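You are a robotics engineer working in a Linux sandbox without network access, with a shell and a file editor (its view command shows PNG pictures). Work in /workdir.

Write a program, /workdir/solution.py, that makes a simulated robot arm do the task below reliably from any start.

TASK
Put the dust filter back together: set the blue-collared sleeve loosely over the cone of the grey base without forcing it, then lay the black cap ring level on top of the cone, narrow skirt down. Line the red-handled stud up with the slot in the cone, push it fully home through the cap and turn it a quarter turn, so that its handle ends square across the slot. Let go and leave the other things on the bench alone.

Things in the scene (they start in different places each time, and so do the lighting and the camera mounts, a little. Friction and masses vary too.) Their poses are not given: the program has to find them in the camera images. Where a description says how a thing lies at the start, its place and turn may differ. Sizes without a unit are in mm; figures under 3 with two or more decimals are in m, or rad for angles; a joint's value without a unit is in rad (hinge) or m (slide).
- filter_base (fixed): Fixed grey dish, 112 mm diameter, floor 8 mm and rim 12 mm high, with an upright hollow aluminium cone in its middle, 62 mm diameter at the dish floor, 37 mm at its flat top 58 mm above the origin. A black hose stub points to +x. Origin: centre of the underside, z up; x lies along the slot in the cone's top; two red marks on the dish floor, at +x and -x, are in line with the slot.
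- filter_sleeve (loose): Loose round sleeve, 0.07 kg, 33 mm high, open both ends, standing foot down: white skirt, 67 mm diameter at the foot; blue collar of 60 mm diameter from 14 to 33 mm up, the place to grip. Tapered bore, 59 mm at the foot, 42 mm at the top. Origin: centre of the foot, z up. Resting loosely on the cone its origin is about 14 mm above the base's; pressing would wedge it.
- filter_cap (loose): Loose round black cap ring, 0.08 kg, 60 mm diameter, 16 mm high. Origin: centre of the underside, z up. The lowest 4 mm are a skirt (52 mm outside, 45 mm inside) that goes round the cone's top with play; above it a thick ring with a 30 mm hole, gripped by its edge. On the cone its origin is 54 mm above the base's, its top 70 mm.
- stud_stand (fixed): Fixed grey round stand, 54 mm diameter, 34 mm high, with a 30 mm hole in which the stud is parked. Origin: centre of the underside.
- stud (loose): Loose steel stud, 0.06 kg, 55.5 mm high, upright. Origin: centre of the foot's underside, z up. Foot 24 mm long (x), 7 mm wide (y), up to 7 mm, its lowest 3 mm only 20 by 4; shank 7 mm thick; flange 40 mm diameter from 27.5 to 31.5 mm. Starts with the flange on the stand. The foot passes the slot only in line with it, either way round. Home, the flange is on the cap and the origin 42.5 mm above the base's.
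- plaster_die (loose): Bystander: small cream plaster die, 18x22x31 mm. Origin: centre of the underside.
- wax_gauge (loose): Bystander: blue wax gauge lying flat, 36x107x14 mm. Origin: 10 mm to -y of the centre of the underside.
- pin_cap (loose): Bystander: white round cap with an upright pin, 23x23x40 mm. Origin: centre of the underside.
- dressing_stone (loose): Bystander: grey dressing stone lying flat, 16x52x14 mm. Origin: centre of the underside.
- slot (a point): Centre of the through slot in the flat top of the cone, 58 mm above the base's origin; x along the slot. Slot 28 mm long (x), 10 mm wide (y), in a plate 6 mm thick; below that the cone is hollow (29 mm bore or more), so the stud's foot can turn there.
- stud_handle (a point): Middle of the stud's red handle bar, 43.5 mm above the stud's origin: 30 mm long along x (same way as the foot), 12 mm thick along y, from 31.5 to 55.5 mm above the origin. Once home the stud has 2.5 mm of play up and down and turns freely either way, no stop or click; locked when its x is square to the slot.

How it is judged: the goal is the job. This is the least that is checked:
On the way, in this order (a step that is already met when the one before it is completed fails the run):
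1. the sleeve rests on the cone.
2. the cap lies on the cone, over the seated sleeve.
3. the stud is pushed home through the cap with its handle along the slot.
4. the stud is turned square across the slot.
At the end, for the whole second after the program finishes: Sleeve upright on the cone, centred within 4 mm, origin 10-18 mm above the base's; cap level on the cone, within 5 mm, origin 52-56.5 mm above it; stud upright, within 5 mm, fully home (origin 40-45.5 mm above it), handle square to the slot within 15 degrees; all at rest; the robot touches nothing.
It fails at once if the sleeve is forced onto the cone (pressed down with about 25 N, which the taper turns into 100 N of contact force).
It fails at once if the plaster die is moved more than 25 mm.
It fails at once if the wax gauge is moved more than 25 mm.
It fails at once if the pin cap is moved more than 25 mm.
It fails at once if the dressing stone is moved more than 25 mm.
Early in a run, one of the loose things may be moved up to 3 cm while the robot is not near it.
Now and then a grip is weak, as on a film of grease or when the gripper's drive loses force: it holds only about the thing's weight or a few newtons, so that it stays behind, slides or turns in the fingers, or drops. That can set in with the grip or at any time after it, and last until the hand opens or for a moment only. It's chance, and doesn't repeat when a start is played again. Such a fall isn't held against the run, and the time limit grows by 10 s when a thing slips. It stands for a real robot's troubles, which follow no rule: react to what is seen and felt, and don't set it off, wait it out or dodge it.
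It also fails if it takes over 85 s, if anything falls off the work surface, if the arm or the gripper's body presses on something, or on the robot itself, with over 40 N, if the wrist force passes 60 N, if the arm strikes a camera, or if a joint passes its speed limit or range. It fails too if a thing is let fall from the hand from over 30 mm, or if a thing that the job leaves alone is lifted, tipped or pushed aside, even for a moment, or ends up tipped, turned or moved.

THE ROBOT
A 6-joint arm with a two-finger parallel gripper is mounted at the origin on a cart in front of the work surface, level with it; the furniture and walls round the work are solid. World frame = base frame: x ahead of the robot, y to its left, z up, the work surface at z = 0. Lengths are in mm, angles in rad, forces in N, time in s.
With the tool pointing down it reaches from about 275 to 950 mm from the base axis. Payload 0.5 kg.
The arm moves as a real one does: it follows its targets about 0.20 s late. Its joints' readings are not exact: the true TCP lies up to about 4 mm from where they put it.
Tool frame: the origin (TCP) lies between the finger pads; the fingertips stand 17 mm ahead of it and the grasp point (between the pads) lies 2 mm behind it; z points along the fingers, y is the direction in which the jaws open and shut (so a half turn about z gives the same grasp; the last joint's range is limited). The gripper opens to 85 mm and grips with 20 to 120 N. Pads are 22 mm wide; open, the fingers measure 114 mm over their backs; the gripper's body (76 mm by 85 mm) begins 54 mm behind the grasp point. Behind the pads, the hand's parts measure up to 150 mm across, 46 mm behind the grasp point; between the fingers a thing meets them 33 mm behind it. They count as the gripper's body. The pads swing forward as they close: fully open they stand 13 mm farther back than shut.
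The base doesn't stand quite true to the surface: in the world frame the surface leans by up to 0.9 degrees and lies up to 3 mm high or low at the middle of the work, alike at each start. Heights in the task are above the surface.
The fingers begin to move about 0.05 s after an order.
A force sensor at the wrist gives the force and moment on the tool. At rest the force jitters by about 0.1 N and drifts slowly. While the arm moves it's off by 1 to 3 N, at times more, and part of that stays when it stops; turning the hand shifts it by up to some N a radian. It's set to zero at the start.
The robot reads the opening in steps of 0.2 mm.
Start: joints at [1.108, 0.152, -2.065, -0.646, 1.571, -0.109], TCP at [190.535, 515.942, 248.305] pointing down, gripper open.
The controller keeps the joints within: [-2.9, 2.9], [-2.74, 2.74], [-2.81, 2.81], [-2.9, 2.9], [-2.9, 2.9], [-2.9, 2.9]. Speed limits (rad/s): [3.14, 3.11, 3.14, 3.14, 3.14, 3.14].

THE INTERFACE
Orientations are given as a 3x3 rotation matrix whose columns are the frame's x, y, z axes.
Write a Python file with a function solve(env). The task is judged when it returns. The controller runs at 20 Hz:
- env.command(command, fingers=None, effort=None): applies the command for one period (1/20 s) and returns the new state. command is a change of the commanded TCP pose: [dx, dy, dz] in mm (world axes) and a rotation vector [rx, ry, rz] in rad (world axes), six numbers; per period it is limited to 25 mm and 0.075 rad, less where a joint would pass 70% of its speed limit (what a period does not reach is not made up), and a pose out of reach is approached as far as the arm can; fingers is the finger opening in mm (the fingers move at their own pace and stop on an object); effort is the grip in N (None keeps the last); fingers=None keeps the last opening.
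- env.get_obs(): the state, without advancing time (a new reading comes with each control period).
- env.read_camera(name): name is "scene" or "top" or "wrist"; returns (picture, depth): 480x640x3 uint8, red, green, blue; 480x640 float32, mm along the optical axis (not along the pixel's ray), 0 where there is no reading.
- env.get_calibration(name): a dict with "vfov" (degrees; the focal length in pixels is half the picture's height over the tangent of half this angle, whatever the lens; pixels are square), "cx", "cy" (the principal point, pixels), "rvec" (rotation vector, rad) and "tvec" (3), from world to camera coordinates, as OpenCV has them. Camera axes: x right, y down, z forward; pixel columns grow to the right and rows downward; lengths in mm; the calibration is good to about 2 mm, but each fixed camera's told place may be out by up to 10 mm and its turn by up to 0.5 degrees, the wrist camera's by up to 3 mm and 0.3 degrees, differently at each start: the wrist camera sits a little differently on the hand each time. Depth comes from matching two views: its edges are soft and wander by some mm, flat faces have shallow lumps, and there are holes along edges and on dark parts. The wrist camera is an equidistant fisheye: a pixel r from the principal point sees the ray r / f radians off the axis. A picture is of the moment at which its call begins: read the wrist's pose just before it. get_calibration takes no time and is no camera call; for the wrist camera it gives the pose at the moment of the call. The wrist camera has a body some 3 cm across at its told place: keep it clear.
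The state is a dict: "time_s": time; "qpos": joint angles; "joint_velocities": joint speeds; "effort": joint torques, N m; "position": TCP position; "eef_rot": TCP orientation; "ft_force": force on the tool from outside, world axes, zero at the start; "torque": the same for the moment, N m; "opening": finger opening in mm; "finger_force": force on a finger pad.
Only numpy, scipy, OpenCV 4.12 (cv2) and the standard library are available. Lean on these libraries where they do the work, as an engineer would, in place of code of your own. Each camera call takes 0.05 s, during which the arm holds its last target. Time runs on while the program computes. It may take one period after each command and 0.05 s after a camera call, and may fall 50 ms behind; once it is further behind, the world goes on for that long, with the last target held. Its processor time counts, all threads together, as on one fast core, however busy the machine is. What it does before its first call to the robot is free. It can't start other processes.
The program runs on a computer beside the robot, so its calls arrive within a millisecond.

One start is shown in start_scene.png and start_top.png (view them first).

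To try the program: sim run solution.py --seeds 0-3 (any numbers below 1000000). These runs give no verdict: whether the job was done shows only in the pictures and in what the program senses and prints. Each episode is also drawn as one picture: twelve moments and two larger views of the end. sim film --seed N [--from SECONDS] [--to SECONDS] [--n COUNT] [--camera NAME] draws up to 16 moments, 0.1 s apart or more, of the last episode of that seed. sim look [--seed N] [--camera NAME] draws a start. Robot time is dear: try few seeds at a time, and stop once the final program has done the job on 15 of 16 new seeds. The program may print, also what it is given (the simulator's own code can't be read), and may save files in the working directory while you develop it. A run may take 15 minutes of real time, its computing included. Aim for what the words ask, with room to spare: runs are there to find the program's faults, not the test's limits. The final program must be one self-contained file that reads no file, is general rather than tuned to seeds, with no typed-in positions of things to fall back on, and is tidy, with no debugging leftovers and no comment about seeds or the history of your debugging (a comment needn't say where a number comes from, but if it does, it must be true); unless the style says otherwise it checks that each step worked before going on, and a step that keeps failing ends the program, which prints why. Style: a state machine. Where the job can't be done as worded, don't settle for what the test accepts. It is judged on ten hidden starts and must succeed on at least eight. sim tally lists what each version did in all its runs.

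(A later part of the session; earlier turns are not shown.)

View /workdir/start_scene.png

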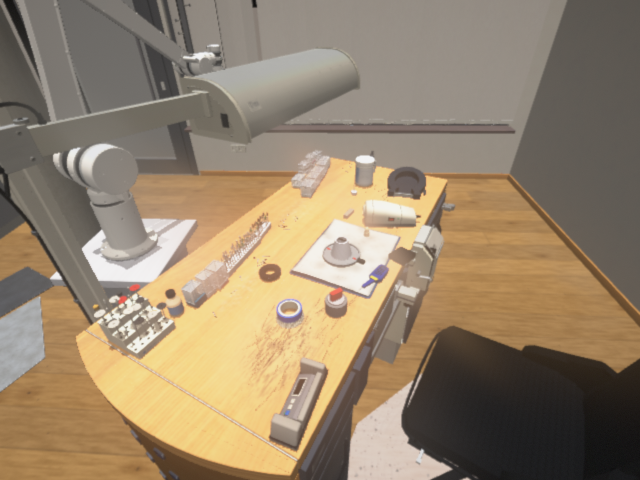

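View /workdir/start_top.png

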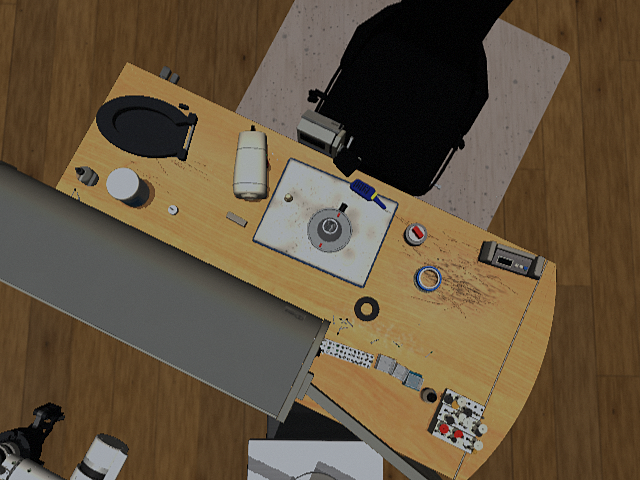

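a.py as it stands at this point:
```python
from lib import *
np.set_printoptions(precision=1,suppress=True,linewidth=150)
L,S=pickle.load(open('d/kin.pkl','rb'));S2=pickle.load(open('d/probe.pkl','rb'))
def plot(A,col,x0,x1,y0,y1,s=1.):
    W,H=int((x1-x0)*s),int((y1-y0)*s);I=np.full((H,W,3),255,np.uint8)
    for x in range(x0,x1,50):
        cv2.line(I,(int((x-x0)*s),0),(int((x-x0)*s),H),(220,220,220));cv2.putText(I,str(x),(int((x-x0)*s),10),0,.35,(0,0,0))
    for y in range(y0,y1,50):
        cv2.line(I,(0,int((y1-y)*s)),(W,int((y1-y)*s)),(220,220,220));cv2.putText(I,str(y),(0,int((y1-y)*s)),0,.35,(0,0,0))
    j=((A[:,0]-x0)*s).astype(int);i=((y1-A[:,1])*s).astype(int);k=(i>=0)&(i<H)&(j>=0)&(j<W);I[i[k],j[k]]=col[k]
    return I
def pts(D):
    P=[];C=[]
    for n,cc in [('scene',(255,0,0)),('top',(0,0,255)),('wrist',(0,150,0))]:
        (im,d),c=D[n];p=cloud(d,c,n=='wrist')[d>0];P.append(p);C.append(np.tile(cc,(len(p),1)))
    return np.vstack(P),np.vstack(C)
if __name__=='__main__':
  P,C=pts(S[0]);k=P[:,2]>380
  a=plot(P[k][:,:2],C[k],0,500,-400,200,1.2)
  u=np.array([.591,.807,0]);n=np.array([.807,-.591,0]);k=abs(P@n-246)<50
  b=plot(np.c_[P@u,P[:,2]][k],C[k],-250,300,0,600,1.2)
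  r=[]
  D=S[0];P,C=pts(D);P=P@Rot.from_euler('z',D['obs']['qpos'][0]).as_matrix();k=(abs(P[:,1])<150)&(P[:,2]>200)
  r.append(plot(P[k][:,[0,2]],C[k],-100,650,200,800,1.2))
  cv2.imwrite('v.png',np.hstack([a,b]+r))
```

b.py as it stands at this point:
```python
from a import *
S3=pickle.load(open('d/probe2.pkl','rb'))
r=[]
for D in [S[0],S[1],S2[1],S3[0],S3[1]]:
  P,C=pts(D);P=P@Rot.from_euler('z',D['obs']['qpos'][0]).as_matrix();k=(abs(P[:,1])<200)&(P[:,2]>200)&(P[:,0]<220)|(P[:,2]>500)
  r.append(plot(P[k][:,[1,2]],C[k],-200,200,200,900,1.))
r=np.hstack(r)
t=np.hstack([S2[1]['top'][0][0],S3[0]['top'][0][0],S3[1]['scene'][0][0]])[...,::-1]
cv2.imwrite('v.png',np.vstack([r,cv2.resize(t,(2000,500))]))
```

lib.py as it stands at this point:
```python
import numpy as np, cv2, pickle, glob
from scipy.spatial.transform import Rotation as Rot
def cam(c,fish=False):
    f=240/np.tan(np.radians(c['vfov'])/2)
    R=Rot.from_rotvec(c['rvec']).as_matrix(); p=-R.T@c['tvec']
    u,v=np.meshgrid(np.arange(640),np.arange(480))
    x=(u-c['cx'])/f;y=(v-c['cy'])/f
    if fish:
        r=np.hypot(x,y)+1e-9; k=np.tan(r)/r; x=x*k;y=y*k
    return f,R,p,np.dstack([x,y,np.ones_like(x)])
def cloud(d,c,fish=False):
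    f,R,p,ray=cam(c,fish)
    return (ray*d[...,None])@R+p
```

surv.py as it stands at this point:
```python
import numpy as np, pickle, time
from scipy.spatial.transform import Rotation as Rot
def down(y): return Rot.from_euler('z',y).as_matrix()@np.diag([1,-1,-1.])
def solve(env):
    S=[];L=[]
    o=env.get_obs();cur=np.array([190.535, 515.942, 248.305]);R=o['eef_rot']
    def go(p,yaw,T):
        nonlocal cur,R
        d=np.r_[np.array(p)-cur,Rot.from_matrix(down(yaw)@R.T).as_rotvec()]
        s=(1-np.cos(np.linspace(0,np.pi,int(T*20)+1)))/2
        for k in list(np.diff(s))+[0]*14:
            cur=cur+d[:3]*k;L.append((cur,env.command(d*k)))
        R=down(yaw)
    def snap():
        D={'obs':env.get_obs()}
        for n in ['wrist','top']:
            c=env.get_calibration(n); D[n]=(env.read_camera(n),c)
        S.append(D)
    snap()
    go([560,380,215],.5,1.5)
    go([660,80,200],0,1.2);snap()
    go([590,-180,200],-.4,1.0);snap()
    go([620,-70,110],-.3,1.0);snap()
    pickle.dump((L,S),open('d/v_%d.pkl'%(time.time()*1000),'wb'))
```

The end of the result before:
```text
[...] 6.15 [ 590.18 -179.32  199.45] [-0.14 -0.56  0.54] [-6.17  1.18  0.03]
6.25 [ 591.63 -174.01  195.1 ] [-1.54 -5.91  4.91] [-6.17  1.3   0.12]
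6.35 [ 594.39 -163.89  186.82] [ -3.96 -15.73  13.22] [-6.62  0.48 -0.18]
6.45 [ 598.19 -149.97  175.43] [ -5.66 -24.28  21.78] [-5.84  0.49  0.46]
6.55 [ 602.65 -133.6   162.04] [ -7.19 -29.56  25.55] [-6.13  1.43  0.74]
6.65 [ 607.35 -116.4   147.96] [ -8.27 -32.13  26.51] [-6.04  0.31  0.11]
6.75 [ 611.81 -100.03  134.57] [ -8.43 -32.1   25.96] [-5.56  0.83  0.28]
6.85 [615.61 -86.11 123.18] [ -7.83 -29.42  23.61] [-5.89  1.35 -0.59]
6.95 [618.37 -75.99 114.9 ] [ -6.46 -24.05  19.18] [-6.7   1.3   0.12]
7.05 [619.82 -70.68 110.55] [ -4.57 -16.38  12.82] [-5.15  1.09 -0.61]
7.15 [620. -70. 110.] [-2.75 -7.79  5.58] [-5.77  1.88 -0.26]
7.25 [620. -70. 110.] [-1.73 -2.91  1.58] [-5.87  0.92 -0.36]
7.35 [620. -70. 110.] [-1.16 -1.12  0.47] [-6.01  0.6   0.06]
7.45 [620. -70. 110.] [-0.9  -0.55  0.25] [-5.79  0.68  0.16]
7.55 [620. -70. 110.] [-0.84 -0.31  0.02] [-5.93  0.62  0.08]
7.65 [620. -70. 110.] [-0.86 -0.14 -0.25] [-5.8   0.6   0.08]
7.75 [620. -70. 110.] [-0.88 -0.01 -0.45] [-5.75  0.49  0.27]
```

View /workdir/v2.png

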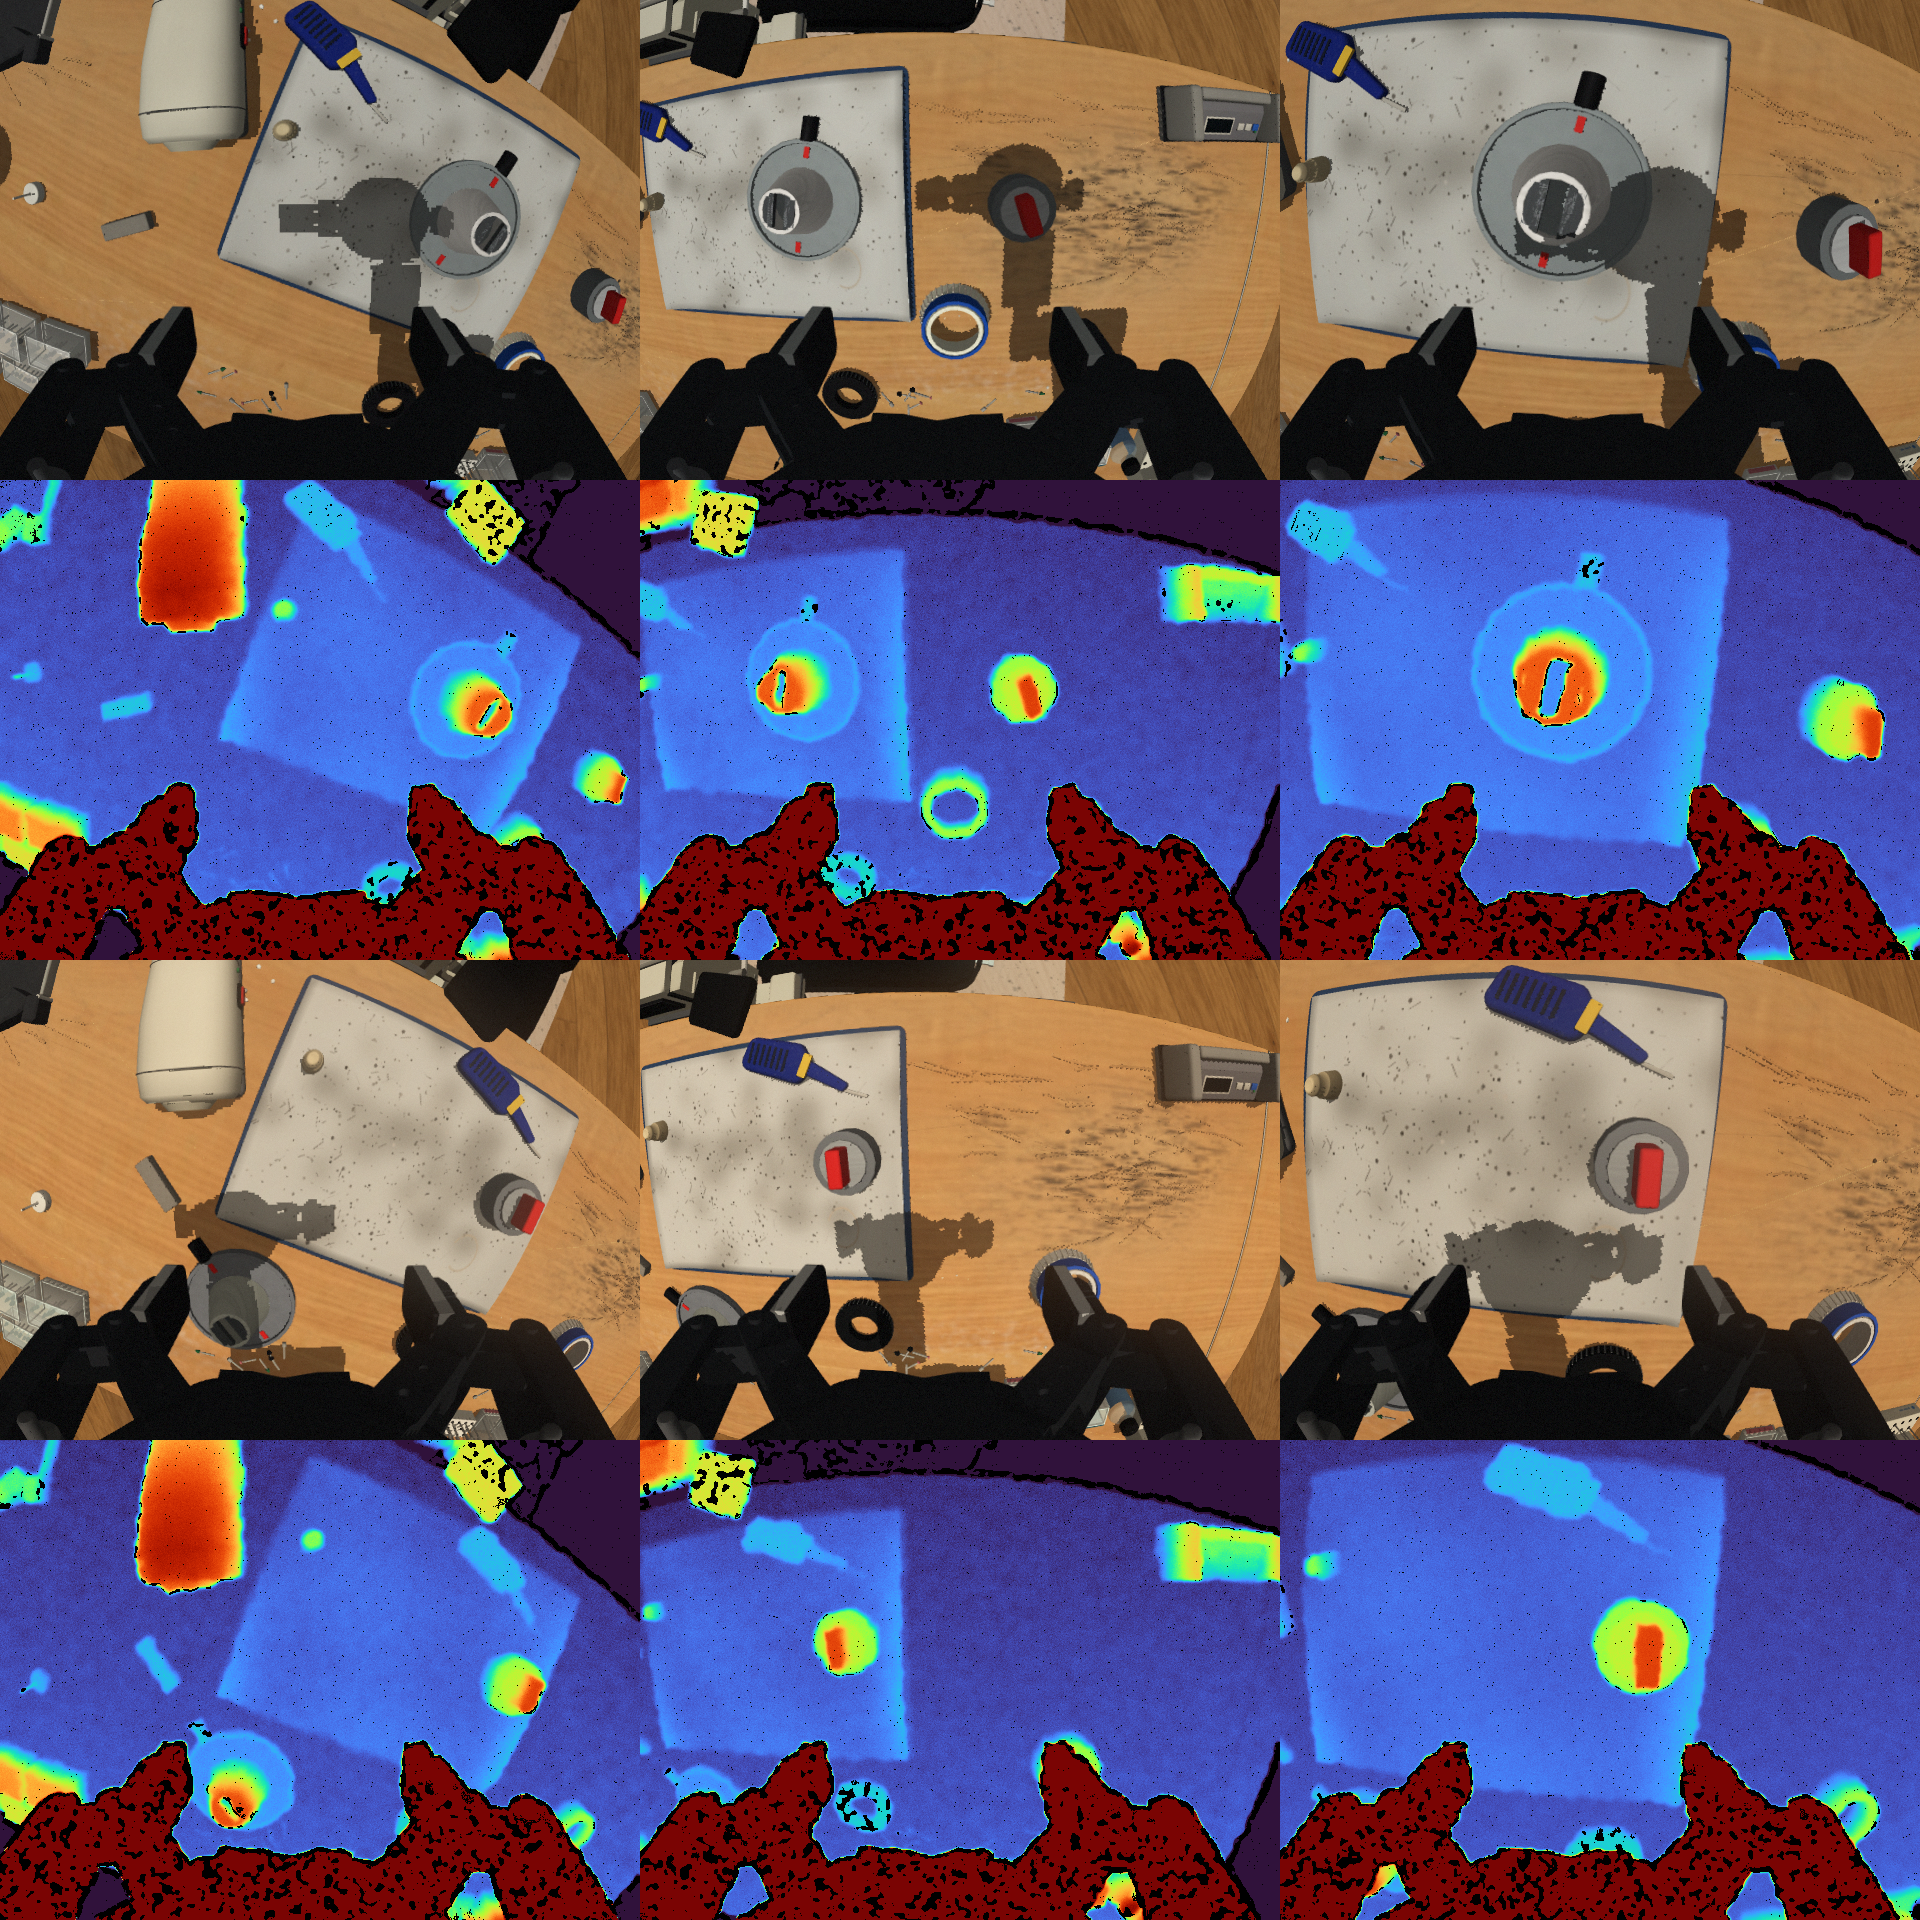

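```bash
cd /workdir; cat > probe.py <<'E'
import numpy as np, pickle, time
from scipy.spatial.transform import Rotation as Rot
def solve(env):
    cur=np.array([190.535, 515.942, 248.305])
    def go(p,T,rz=0):
        nonlocal cur
        d=np.r_[np.array(p)-cur,0,0,rz];s=(1-np.cos(np.linspace(0,np.pi,int(T*20)+1)))/2
        for k in list(np.diff(s))+[0]*5: cur=cur+d[:3]*k;env.command(d*k)
    def probe(p,v):
        nonlocal cur
        a=cur.copy();n=int(np.linalg.norm(p-cur)/v);d=(p-cur)/n;E=[]
        for i in range(n):
            o=env.command(np.r_[d,0,0,0]);cur=cur+d;E.append(o['effort'][:3])
            if i>45 and np.abs(E[-1]-np.mean(E[-8:-3],0)).max()>1.5:
                print('contact',o['position'].round(1),np.round(E[-6:],1).T.tolist());break
        else: print('free',p)
        env.command(np.r_[-d*15,0,0,0]);cur=cur-d*15
        go(a,.6)
    go([560,380,215],1.5,-.7);go([680,80,200],1.2,-.5);go([700,-250,110],1.5)
    probe([700,-250,30],.35)
    go([660,-100,130],1);go([635,0,110],1)
    probe([550,0,110],.35)
    go([660,50,130],.7);go([660,200,130],1);go([540,200,110],1)
    probe([540,110,110],.3)
E
sim run probe.py --seeds 1-1
```

```text
seed 1: ran (41.65 s)
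  peaks (forces smoothed over 0.04 s; joint_speed as a share of its limit): {'wrist_N': 0.98, 'joint_speed': 0.2}
  printed:
    contact [ 699.7 -249.8   45. ] [[-5.1, -5.1, -5.1, -5.1, -5.1, -5.2], [-14.6, -14.6, -14.7, -14.3, -13.6, -12.7], [7.7, 7.8, 8.0, 8.2, 8.5, 8.6]]
    contact [ 6.193e+02 -5.000e-01  1.094e+02] [[-1.1, -0.7, -0.2, 0.1, 0.3, 0.4], [-28.6, -28.9, -28.6, -28.6, -29.2, -29.4], [6.4, 6.0, 5.4, 5.0, 4.5, 4.0]]
    free [540, 110, 110]
seed 1 drawn, picture: /workdir/pics/film_10_1.png
1 run
```

```bash
cd /workdir; python - <<'E'
s=open('probe.py').read()
s=s[:s.index("    go([560,380")].replace('i>45','i>20')+"""    go([560,380,215],1.5,-.7);go([545,200,110],1.2,-.5);go([540,130,110],1);probe([540,60,110],.3)
    go([660,130,110],1);go([660,0,110],1);go([600,0,110],1)
    probe([540,0,110],.35)
    D={'obs':env.get_obs()}
    for n in ['wrist','scene','top']:
        c=env.get_calibration(n); D[n]=(env.read_camera(n),c)
    pickle.dump(D,open('d/arm.pkl','wb'))
"""
open('probe.py','w').write(s)
E
sim run probe.py --seeds 1-1; cat > b.py <<'E'
from a import *
D=pickle.load(open('d/arm.pkl','rb'));q=D['obs']['qpos']
P,C=pts(D);P=P@Rot.from_euler('z',q[0]).as_matrix();k=(abs(P[:,1])<120)
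e=np.array([436.7*np.sin(q[1]),259.6+436.7*np.cos(q[1])]);w=e+409.65*np.array([np.sin(q[1]-q[2]),np.cos(q[1]-q[2])])
Ln=np.r_[np.linspace([0,259.6],e,500),np.linspace(e,w,500)]
a=plot(np.r_[P[k][:,[0,2]],Ln],np.r_[C[k],np.zeros((1000,3))],-100,700,0,700,1.)
k=P[:,2]>490
b=plot(P[k][:,[0,1]],C[k],0,500,-350,350,1.)
t=np.hstack([D['top'][0][0],D['scene'][0][0]])[...,::-1]
cv2.imwrite('v.png',np.vstack([np.hstack([a,b]),cv2.resize(t,(1300,487))]))
E
python b.py
```

View /workdir/v.png

```text
seed 1: ran (19.15 s)
  peaks (forces smoothed over 0.04 s; joint_speed as a share of its limit): {'wrist_N': 2.09, 'joint_speed': 0.2}
  printed:
    contact [540.   99.1 110. ] [[-5.2, -5.2, -5.2, -5.4, -6.5, -7.3], [-25.2, -25.3, -25.2, -25.3, -25.4, -25.6], [3.7, 3.7, 3.7, 3.6, 3.5, 3.3]]
    contact [ 5.859e+02 -3.000e-01  1.104e+02] [[-5.1, -4.9, -4.7, -4.6, -4.3, -4.1], [-26.9, -26.9, -26.9, -27.1, -27.1, -27.1], [3.9, 3.6, 3.3, 2.9, 2.6, 2.0]]
seed 1 drawn, picture: /workdir/pics/film_11_1.png
1 run
```

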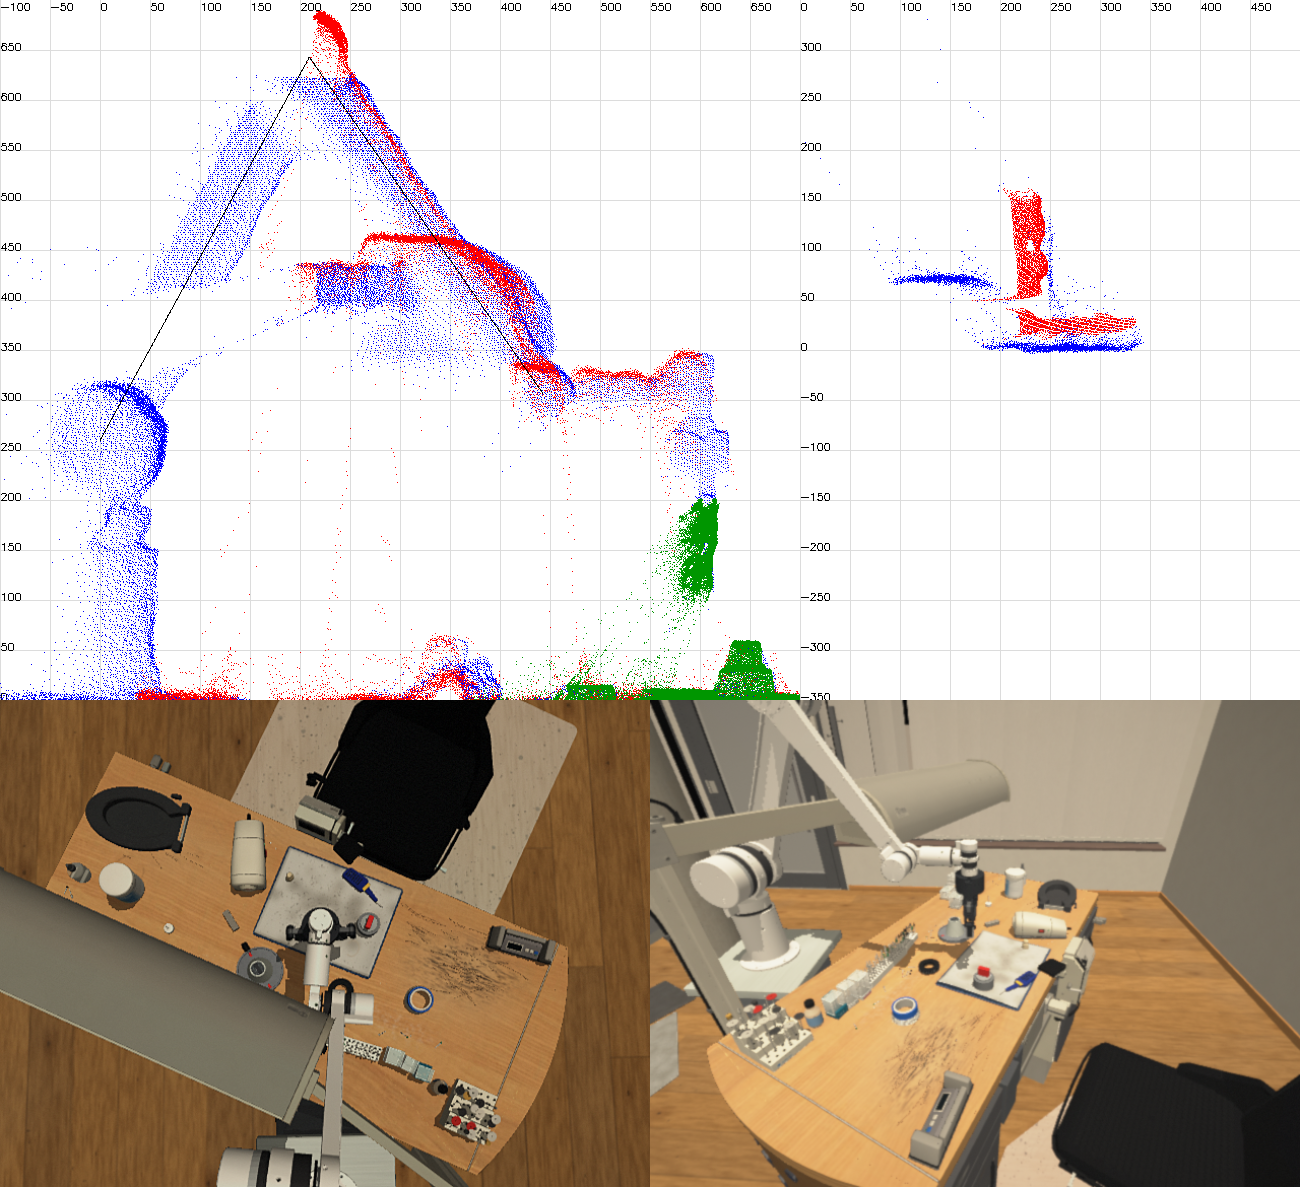

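```bash
cd /workdir; python - <<'E'
s=open('surv.py').read()
a=s.index("    snap()\n    go([560");b=s.index("    pickle.dump")
s=s[:a]+"""    go([560,380,280],.5,1.0)
    go([650,-70,290],-.4,1.2,.2);snap()
"""+s[b:].replace('v_','w_')
s=s.replace("def down(y): return Rot.from_euler('z',y)","def down(y,t): return Rot.from_euler('ZY',[y,t])").replace("yaw,T)","yaw,T,t=0)").replace("down(yaw)","down(yaw,t)").replace("[0]*14","[0]*int(t*40)")
open('surv2.py','w').write(s)
E
sim run surv2.py --seeds 0-11 | grep -v -e peaks -e drawn; python - <<'E'
from lib import *
I=[pickle.load(open(f,'rb'))[1][0]['wrist'][0][0][...,::-1] for f in sorted(glob.glob('d/w_*'))]
cv2.imwrite('v.png',np.vstack([np.hstack(I[i:i+3]) for i in range(0,12,3)]))
u=np.array([.591,.807,0]);n=np.array([.807,-.591,0])
B=np.array([u*s+n*t+[0,0,z] for s in np.arange(-100,201,10) for t in (230,253) for z in (395,441)])
def clr(p,z):
    w6=p-197.4*z;az=np.arctan2(w6[:,1],w6[:,0])-np.arcsin(60/np.hypot(w6[:,0],w6[:,1]))
    l=np.c_[-np.sin(az),np.cos(az),0*az];rad=np.c_[np.cos(az),np.sin(az),0*az];a=np.cross(z,l);a/=np.linalg.norm(a,axis=1)[:,None]
    j=w6-153*a;w=(j*rad).sum(1)+1j*(j[:,2]-259.6);d=abs(w);e=436.7*w/d*np.exp(1j*np.arccos(np.clip((436.7**2+d*d-409.65**2)/(2*436.7*d),-1,1)))
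    Q=rad@B.T+1j*(B[:,2]-259.6);Lt=l@B.T;o=[]
    for a,b,h,l0,l1 in [(0*e,e,36,62,102),(e,w,26,0,25)]:
        X=(Q-a[:,None])/(b-a)[:,None];dd=abs(X-np.clip(X.real,0,1))*abs(b-a)[:,None]-h;dl=np.maximum(l0-Lt,Lt-l1)
        o.append(np.where(dl>0,np.hypot(np.maximum(dd,0),dl),dd).min(1))
    return np.min(o,0)
Y,T=[a.ravel() for a in np.meshgrid(np.radians(np.arange(-180,180,15)),[0,.2,.4,.6])]
Z=-np.c_[np.sin(T)*np.cos(Y),np.sin(T)*np.sin(Y),np.cos(T)]
for h in (16,50):
  print(h,list(range(100,-401,-50)))
  for x in range(740,419,-40):
    s=''
    for y in range(100,-401,-50):
        c=clr(np.array([x,y,h]),Z);k=c.argmax();s+='%4d>%3d@%4d '%(c[0],c[k],np.degrees(Y[k]))
    print(x,s)
E
```

View /workdir/v.png

```text
seed 0: ran (4.0 s)
seed 1: ran (4.0 s)
seed 2: ran (4.0 s)
seed 3: ran (4.0 s)
seed 4: ran (4.0 s)
seed 5: ran (4.0 s)
seed 6: ran (4.0 s)
seed 7: ran (4.0 s)
seed 8: ran (4.0 s)
seed 9: ran (4.0 s)
seed 10: ran (4.0 s)
seed 11: ran (4.0 s)
12 run
16 [100, 50, 0, -50, -100, -150, -200, -250, -300, -350, -400]
740   45> 70@  90   36> 56@  75   20> 48@  59   10> 37@  90    0> 16@  90   -9> -7@  75  -21>-20@  75  -33>-25@-150  -32>-14@ -29  -27>  7@ -29  -33> 37@ -29 
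700   37> 71@  75   36> 56@  59   36> 49@  59   26> 39@  75   15> 19@  75    5>  7@  59   -6> -3@  59  -17>-16@  59  -29>-24@ 119  -31>-23@ -29  -29> -1@ -29 
660   26> 70@  59   23> 55@  45   29> 50@  45   40> 44@  45   29> 34@  59   18> 22@  59    7> 10@  45   -3> -1@  59  -15>-15@  59  -28>-23@ -75  -30>-24@  90 
620   13> 66@  59    7> 52@  14   16> 50@ -29   30> 50@  14   41> 46@  29   29> 35@  59   19> 22@  29    7> 10@  45   -3> -2@  29  -15>-15@  45  -28>-23@   0 
580    8> 60@  45  -10> 44@   0    2> 53@ -14   16> 51@ -29   30> 51@   0   40> 47@  45   29> 34@  29   18> 21@  29    7>  9@  14   -4> -3@  29  -17>-17@  29 
540  -11> 58@ 105  -25> 31@   0  -15> 45@ -29    1> 56@ -29   14> 52@   0   28> 52@   0   37> 45@  45   27> 32@  14   16> 19@  14    4>  7@  14   -8> -7@  29 
500  -21> 64@ 105  -23> 35@ 105  -25> 30@ -29  -15> 44@ -29    0> 57@ -29   13> 53@   0   27> 52@   0   34> 41@   0   24> 29@   0   12> 16@  14    0>  1@  14 
460    0> 72@ 105  -20> 41@ 105  -24> 13@ -29  -25> 28@ -29  -19> 42@ -29   -3> 55@ -29   10> 53@   0   25> 49@   0   29> 37@   0   18> 24@   0    6> 10@ -29 
420   15> 80@ 105    0> 47@ 105  -15> 11@  90  -24>  9@ -29  -24> 24@ -29  -20> 39@ -29   -5> 53@ -29    7> 50@   0   20> 44@   0   23> 30@ -14   12> 17@ -45 
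50 [100, 50, 0, -50, -100, -150, -200, -250, -300, -350, -400]
740   48> 74@  75   47> 61@  75   39> 52@  75   29> 41@  90   19> 22@  90    7> 10@  90   -2> -1@  90  -15>-13@  75  -28>-23@ -29  -31> -3@ -29  -28> 26@ -29 
700   39> 75@  75   37> 61@  59   41> 55@  45   46> 49@  59   35> 39@  75   24> 27@  75   12> 14@  75    1>  2@  75  -12>-11@  90  -25>-24@  90  -32>-12@ -29 
660   26> 74@  59   23> 61@  29   29> 57@   0   42> 58@ -14   50> 53@  45   38> 42@  59   27> 29@  59   15> 16@  59    2>  3@  59  -10>-10@  75  -24>-24@ 150 
620   12> 69@  59    5> 59@   0   14> 58@  14   28> 62@ -14   41> 58@ -29   51> 55@  45   39> 42@  45   28> 29@  45   15> 16@  45    2>  3@  59  -11>-11@-180 
580    3> 63@  45  -15> 50@   0    0> 60@ -29   11> 63@   0   25> 65@ -29   38> 62@  14   51> 55@  45   39> 42@  45   27> 28@  29   15> 15@  45    0>  1@  45 
540  -18> 58@ 105  -24> 36@   0  -22> 47@ -29   -6> 60@ -29    7> 65@ -14   21> 65@  14   36> 62@  14   50> 53@  29   38> 40@  29   25> 26@  29   10> 11@  29 
500  -24> 64@ 105  -25> 35@ 105  -24> 31@ -29  -25> 45@ -29  -10> 58@ -29    3> 67@ -14   18> 62@  14   33> 59@  14   47> 50@  14   33> 36@  14   19> 21@  29 
460    3> 72@ 105   -9> 41@ 105  -23> 13@ -29  -24> 28@ -29  -23> 42@ -29  -17> 56@ -29   -1> 66@ -14   14> 59@   0   29> 56@   0   40> 44@  14   27> 29@  14 
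420   26> 80@ 105   11> 51@ 105    0> 23@  90  -18>  7@ -29  -23> 23@ -29  -25> 38@ -29  -21> 53@ -29   -5> 63@ -29    9> 57@   0   24> 51@  14   34> 37@   0
```

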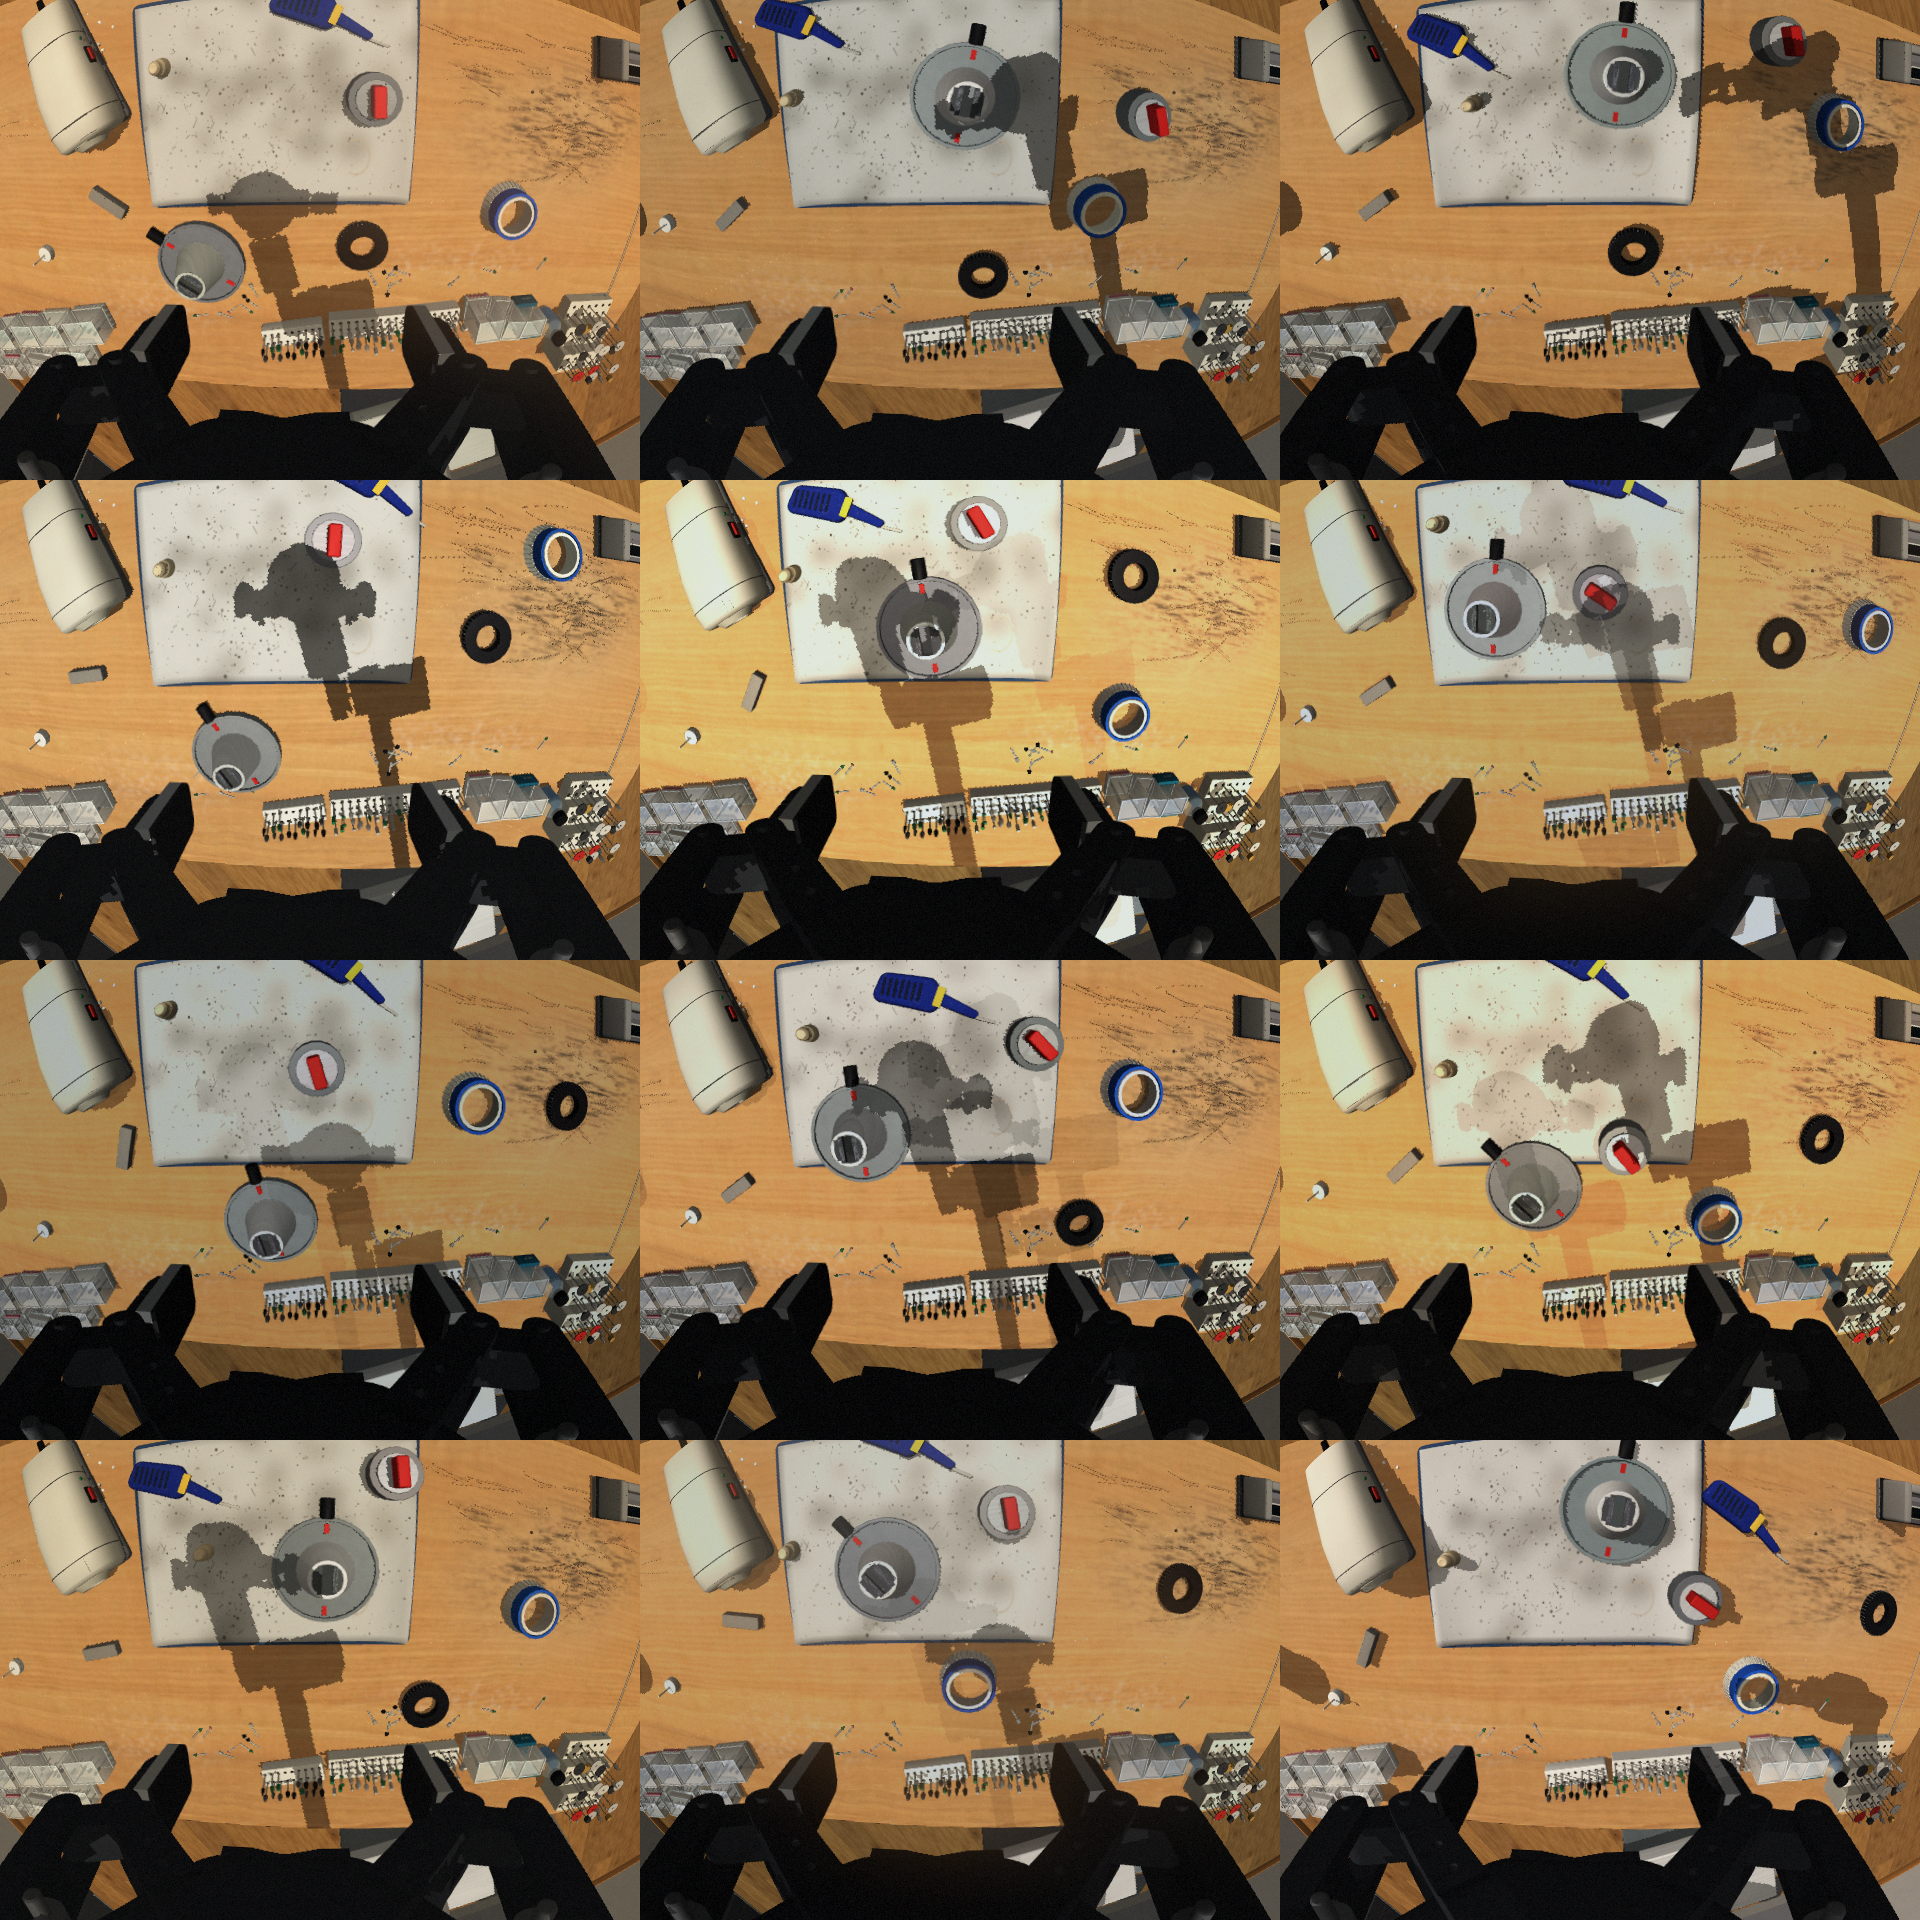

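```bash
cd /workdir; cat > per.py <<'E'
from dataclasses import dataclass

import cv2
import numpy as np
from scipy import ndimage
from scipy.optimize import least_squares
from scipy.spatial import cKDTree
from scipy.spatial.transform import Rotation

cv2.setNumThreads(1)

UP = np.array([0.0, 0.0, 1.0])
PERIOD = 0.05


# ------------------------------------------------------------------ poses

@dataclass
class Pose:
    p: np.ndarray
    R: np.ndarray

    def __mul__(self, other):
        return Pose(self.p + self.R @ other.p, self.R @ other.R)

    def inverse(self):
        return Pose(-self.R.T @ self.p, self.R.T)

    def to_local(self, points):
        return (points - self.p) @ self.R

    def to_world(self, points):
        return np.asarray(points, float) @ self.R.T + self.p

    def shifted(self, offset):
        return Pose(self.p + offset, self.R)

    @property
    def yaw(self):
        return np.arctan2(self.R[1, 0], self.R[0, 0])

    @property
    def tilt(self):
        return np.arccos(np.clip(self.R[2, 2], -1, 1))


def rotation(vector):
    return Rotation.from_rotvec(vector).as_matrix()


def turn_between(start, end):
    return Rotation.from_matrix(end @ start.T).as_rotvec()


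def upright(position, yaw=0.0):
    return Pose(np.array(position, float), rotation(yaw * UP))


def half_turn_wrap(angle):
    return (angle + np.pi / 2) % np.pi - np.pi / 2


def flat_distance(a, b):
    return np.linalg.norm((a - b)[..., :2], axis=-1)


# ------------------------------------------------------------------ shapes

def revolved(outline):
    """Signed distance function of a solid of revolution with this (r, z) outline."""
    cell, half = 0.125, 90
    size = int(2 * half / cell) + 1
    solid = np.zeros((size, size), np.uint8)
    for side in (1, -1):
        corners = (np.array(outline) * [side, 1] + half) / cell
        cv2.fillPoly(solid, [np.round(corners).astype(np.int32)], 1)
    table = cell * (ndimage.distance_transform_edt(1 - solid) - ndimage.distance_transform_edt(solid))
    table = ndimage.gaussian_filter(table, 1.5)

    def distance(points):
        index = np.array([points[:, 2], np.hypot(points[:, 0], points[:, 1])])
        return ndimage.map_coordinates(table, (index + half) / cell, order=1, mode="nearest")
    return distance


def box_distance(points, centre, half_size):
    excess = np.abs(points - centre) - half_size
    return np.linalg.norm(np.maximum(excess, 0), axis=-1) + np.minimum(excess.max(axis=-1), 0)


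FLANGE = revolved([(0, 27.5), (20, 27.5), (20, 31.5), (0, 31.5)])


def stud_distance(points):
    return np.minimum(FLANGE(points), box_distance(points, [0, 0, 43.5], [15, 6, 12]))


def circle(radius, height):
    angle = np.linspace(0, 2 * np.pi, 24, endpoint=False)
    return np.column_stack([radius * np.cos(angle), radius * np.sin(angle), np.full(24, height)])


@dataclass(eq=False)
class Part:
    name: str
    distance: object        # signed distance to its surface, in its own frame
    landmarks: np.ndarray   # points on its upper faces
    colour: str             # of the top face
    top: float              # height of the top face above the origin
    top_radii: tuple        # inner and outer radius of the top face
    lowest_top: float       # the top face is looked for above this height


BASE = Part("base", revolved([(0, 0), (56, 0), (56, 12), (53, 12), (53, 8), (31, 8), (18.5, 58), (0, 58)]),
            np.vstack([circle(16, 58), circle(45, 8)]), "grey", 58, (0, 20), 48)
SLEEVE = Part("sleeve", revolved([(29.5, 0), (33.5, 0), (31.5, 14), (30, 14), (30, 33), (21, 33)]),
              circle(26, 33), "blue", 33, (24, 32), 23)
CAP = Part("cap", revolved([(22.5, 0), (26, 0), (26, 4), (30, 4), (30, 16), (15, 16), (15, 4), (22.5, 4)]),
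           np.vstack([circle(19, 16), circle(26, 16)]), "black", 16, (15, 31), 9)
STUD = Part("stud", stud_distance,
            np.vstack([circle(17.5, 31.5), np.linspace([-12, 0, 55.5], [12, 0, 55.5], 24)]), "red", 55.5, (0, 17), 15)


# ------------------------------------------------------------------ seeing

class View:
    """A wrist camera picture as a coloured point cloud in the world frame."""

    def __init__(self, picture, depth, rays, camera):
        spread = cv2.morphologyEx(depth, cv2.MORPH_GRADIENT, np.ones((3, 3), np.uint8))
        good = (depth > 0) & (spread < 0.025 * depth)
        self.camera = camera
        self.points = camera.to_world(rays[good] * depth[good, None])
        red, green, blue = cv2.blur(picture, (3, 3))[good].astype(np.float32).T
        self.colours = {
            "red": (red > 2.2 * green + 8) & (red > 2.2 * blue),
            "blue": (blue > 1.4 * red + 8) & (blue > 1.2 * green),
            "black": np.maximum(np.maximum(red, green), blue) < 80,
        }
        self.colours["grey"] = ~(self.colours["red"] | self.colours["blue"])

    def fit(self, part, guess, axes=(), usable=True):
        """Fit the part's position, and its turn about the given axes, to the cloud.

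        Returns the pose and the share of the part's landmarks that the cloud bears out."""
        near = self.points[usable & (np.abs(self.points - guess.p).max(axis=1) < 75)]
        axes = np.reshape(axes, (-1, 3))
        pose = guess
        for reach, noise in ((7.0, 2.0), (2.5, 0.6)):
            points = near[np.abs(part.distance(pose.to_local(near))) < reach]
            points = points[pose.to_local(points)[:, 2] > 0.5 * part.top - 15 * (part is BASE)] if part is not BASE else points
            if len(points) < 60:
                return pose, 0.0
            points = points[::len(points) // 2000 + 1]

            def moved(x, start=pose):
                return Pose(start.p + x[:3], rotation(x[3:] @ axes / 30) @ start.R)
            result = least_squares(lambda x: part.distance(moved(x).to_local(points)),
                                   np.zeros(3 + len(axes)), loss="cauchy", f_scale=noise,
                                   ftol=1e-4, max_nfev=20)
            pose = moved(result.x)
        gaps, _ = cKDTree(near).query(pose.to_world(part.landmarks))
        return pose, np.mean(gaps < 3.5)

    def guesses(self, part, usable=True):
        """Upright poses at the places that look most like the part's top face."""
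        cell, corner, size = 2.0, np.array([300, -550]), (300, 500)
        height = self.points[:, 2]
        points = self.points[usable & self.colours[part.colour] & (height > part.lowest_top) & (height < 135)]
        index = ((points[:, :2] - corner) / cell).astype(int)
        inside = ((index >= 0) & (index < size)).all(axis=1)
        grid = np.zeros(size, np.float32)
        grid[tuple(index[inside].T)] = 1
        radius = cell * np.hypot(*np.mgrid[-24:25, -24:25])
        inner, outer = part.top_radii
        face = (radius >= inner) & (radius <= outer)
        bare = (radius < inner - 4) | ((radius > outer + 5) & (radius < outer + 15))
        score = cv2.filter2D(grid, -1, face.astype(np.float32) - bare)
        for _ in range(3):
            _, best, _, (column, row) = cv2.minMaxLoc(score)
            if best < 20:
                return
            cv2.circle(score, (column, row), 20, 0, -1)
            centre = np.append(corner + cell * np.array([row + 0.5, column + 0.5]), 0)
            own = points[flat_distance(points, centre) < outer + 3]
            level = np.percentile(own[:, 2], 75)
            yaw = 0.0
            if part is STUD:
                face_points = own[own[:, 2] > level - 8, :2]
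                centre[:2] = cv2.minAreaRect(face_points.astype(np.float32))[0]
                along = np.linalg.eigh(np.cov(face_points.T))[1][:, 1]
                yaw = half_turn_wrap(np.arctan2(along[1], along[0]))
            yield upright(centre + (level - part.top) * UP, yaw)
E
cat > t.py <<'E'
from lib import *
from per import *
import time
np.set_printoptions(precision=1,suppress=True,linewidth=170)
def mk(D):
    (im,d),c=D['wrist'];f,R,p,ray=cam(c,True);return View(im,d,ray,Pose(p,R.T))
for fn in sorted(glob.glob('d/w_*'))+sorted(glob.glob('d/v_*'))[::2]:
  for D in pickle.load(open(fn,'rb'))[1][-3:]:
    t=time.process_time();v=mk(D);s=''
    for part in (BASE,SLEEVE,CAP,STUD):
        r=[v.fit(part,g,[UP] if part is STUD else ()) for g in v.guesses(part)]
        if not r: s+='| none ';continue
        p,q=r[0];s+='| %s %s %s '%(p.p,'%.1f'%np.degrees(p.yaw) if part is STUD else '',np.array([q for _,q in r]))
        if part is BASE:
            m=v.points[v.colours['red']&(abs(flat_distance(v.points,p.p)-44)<10)&(abs(v.points[:,2]-p.p[2]-8)<5)]-p.p
            a,b=m[m[:,0]>0],m[m[:,0]<0]
            if len(a) and len(b): d=a.mean(0)-b.mean(0);s+='m %s %.1f %.1f'%((a.mean(0)+b.mean(0))/2,np.linalg.norm(d),np.degrees(np.arctan2(d[1],d[0])))
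    print(s,'%.2f'%(time.process_time()-t))
E
OMP_NUM_THREADS=1 python t.py
```

```text
| [ 331.8 -164.6   -1.8]  [0.2 0.8 0.5] | [ 457.9 -226.3   -4.8]  [1.] | [482.  -42.3  -3.5]  [1.  0.3 0.1] | [ 639.6 -109.6    1.1] -26.1 [0.9]  0.30
| [657.6 -66.7  -4.3]  [1.  0.1 0.7] m [-0.5  1.2  9. ] 88.4 -33.1| [ 489.7 -162.8   -4.5]  [1.  0.2] | [453.2  -7.   -2.2]  [1.  0.6 0.5] | [ 579.9 -242.1    2.2] 0.8 [0.9]  0.33
| [672.3 -88.1  -3.4]  [1.  0.2 0.4] m [0.1 0.3 8.7] 87.6 -28.0| [ 547.6 -309.7   -3.4]  [1.  0.2] | [480.6 -30.   -2.2]  [0.9 0.7 0. ] | [ 655.  -258.8    2.9] -6.2 [0.8]  0.31
| [504.7 112.8   0.9]  [0.7 0.2 0.8] m [ 0.6 -0.1  8.6] 87.1 6.3| [ 604.1 -319.8   -3.4]  [1.  0.2] | [ 534.  -211.1   -0.9]  [0.9 0.3 0.1] | [688.8 -86.3   4.6] -34.2 [1.]  0.31
| [ 333.9 -168.7   -4.2]  [0.2 1.  0.5] | [ 442.5 -186.6   -6.3]  [1.  0.2 0.2] | [ 596.9 -240.8   -6.6]  [1.  0.3 0.4] | [701.8 -97.7  -1.2] 20.4 [1.]  0.35
| [ 337.9 -165.4   -4.9]  [0.2 1.  0.4] | [ 500.7 -360.2   -8.8]  [1.] | [ 517.2 -230.8   -7.4]  [1.  0.4 0.7] | [645.4 -54.8  -1.5] 28.7 [1.]  0.29
| [ 337.3 -168.1    2. ]  [0.2 0.8 0.7] | [ 554.9 -199.7   -2.1]  [1.  0.2] | [ 512.5 -322.8   -1.1]  [0.9 0.3 0.2] | [651. -54.   5.] 4.3 [0.9]  0.29
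| [625.6  71.3  -3.7]  [1.  0.1 0.4] m [-0.7 -0.   8.5] 88.9 -18.8| [ 562.3 -224.7   -5.4]  [1.  0.2] | [ 421.5 -124.7   -2.5]  [0.9 0.4 0.3] | [ 646.5 -134.2    1.6] 14.9 [1.  0.3]  0.34
| [ 331.3 -165.1   -1.6]  [0.3 0.9 0.4] | [ 437.2 -119.9   -4.2]  [1.] | [ 480.3 -281.5   -4. ]  [1.  0.6 0.4] | [561.9 -49.    1.7] 24.0 [0.9]  0.27
| [ 334.1 -163.7   -3.5]  [0.2 0.9 0.5] | [ 499.9 -266.1   -7. ]  [1.  0.2] | [ 425.1 -105.8   -4.1]  [1.  0.4 0.1] | [ 693.9 -152.9   -0.2] -18.3 [1.]  0.29
| [ 335.3 -166.7   -1.8]  [0.2 1.  0.5] | [505.2  -6.5  -4.4]  [1.] | [ 521.3 -285.8   -4.2]  [1.  0.3 0.2] | [ 666.6 -112.4    1.8] -7.0 [1.]  0.29
| [ 335.1 -165.3   -0.2]  [0.2 1.  0.5] | [ 433.6 -166.8   -2.9]  [1.  0.2 0.2] | [ 459.  -373.8   -2.5]  [0.8 0.5 0.7] | [ 565.9 -129.2    3.1] 38.8 [0.9]  0.34
| [531.2 414.8  -9.1]  [0.7 0.9 0.4] | [ 498.1 -149.    -4.2]  [0.3 0.2 0.2] | [820.2 -67.2  21.5]  [0.9 0.5 0.5] | [ 578.  -245.5    2.4] -9.1 [0.8]  0.33
| [868.1 -20.   -4.7]  [0.4 0.9] | [ 497.1 -147.3   -3.8]  [1.  0.2] | [452.8  -6.1  -1.7]  [0.9 0.6 0.9] | [ 575.2 -241.8    2.3] -9.6 [1.]  0.31
| [657.  -66.2  -3.9]  [1. 0. 0.] m [-0.7  0.1  8.6] 88.2 -33.0| none | [829.7  57.1  -5.3]  [0.5 0.5 0.5] | [ 576.6 -242.3    2.4] 3.5 [0.8]  0.32
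| [673.  -88.4  -3.1]  [0.9 0.4 0.5] m [-0.2 -0.1  8.6] 88.3 -28.3| [ 547.5 -309.2   -3.2]  [0.7 0.2] | [489.6  -2.6  -1.9]  [0.9 0.9 0.6] | [ 657.7 -247.9   -0.5] -1.5 [0.3]  0.31
| [868.1 -15.4  -6.1]  [0.4 1. ] | [ 545.6 -309.5   -4.2]  [1.  0.2 0.2] | [816.1 -71.5  20.9]  [0.9 0.3 0.4] | [ 654.6 -258.     1.7] -13.7 [1.]  0.32
| [672.4 -87.4  -4.3]  [1. 0. 0.] m [-0.5  0.2  8.6] 87.5 -27.9| [ 547.5 -309.7   -3.8]  [0.6 0.2 0.2] | [ 547.8 -309.6   13.2]  [0.4 0.5 0.5] | [ 655.4 -258.     2.1] -9.8 [0.8]  0.40
```

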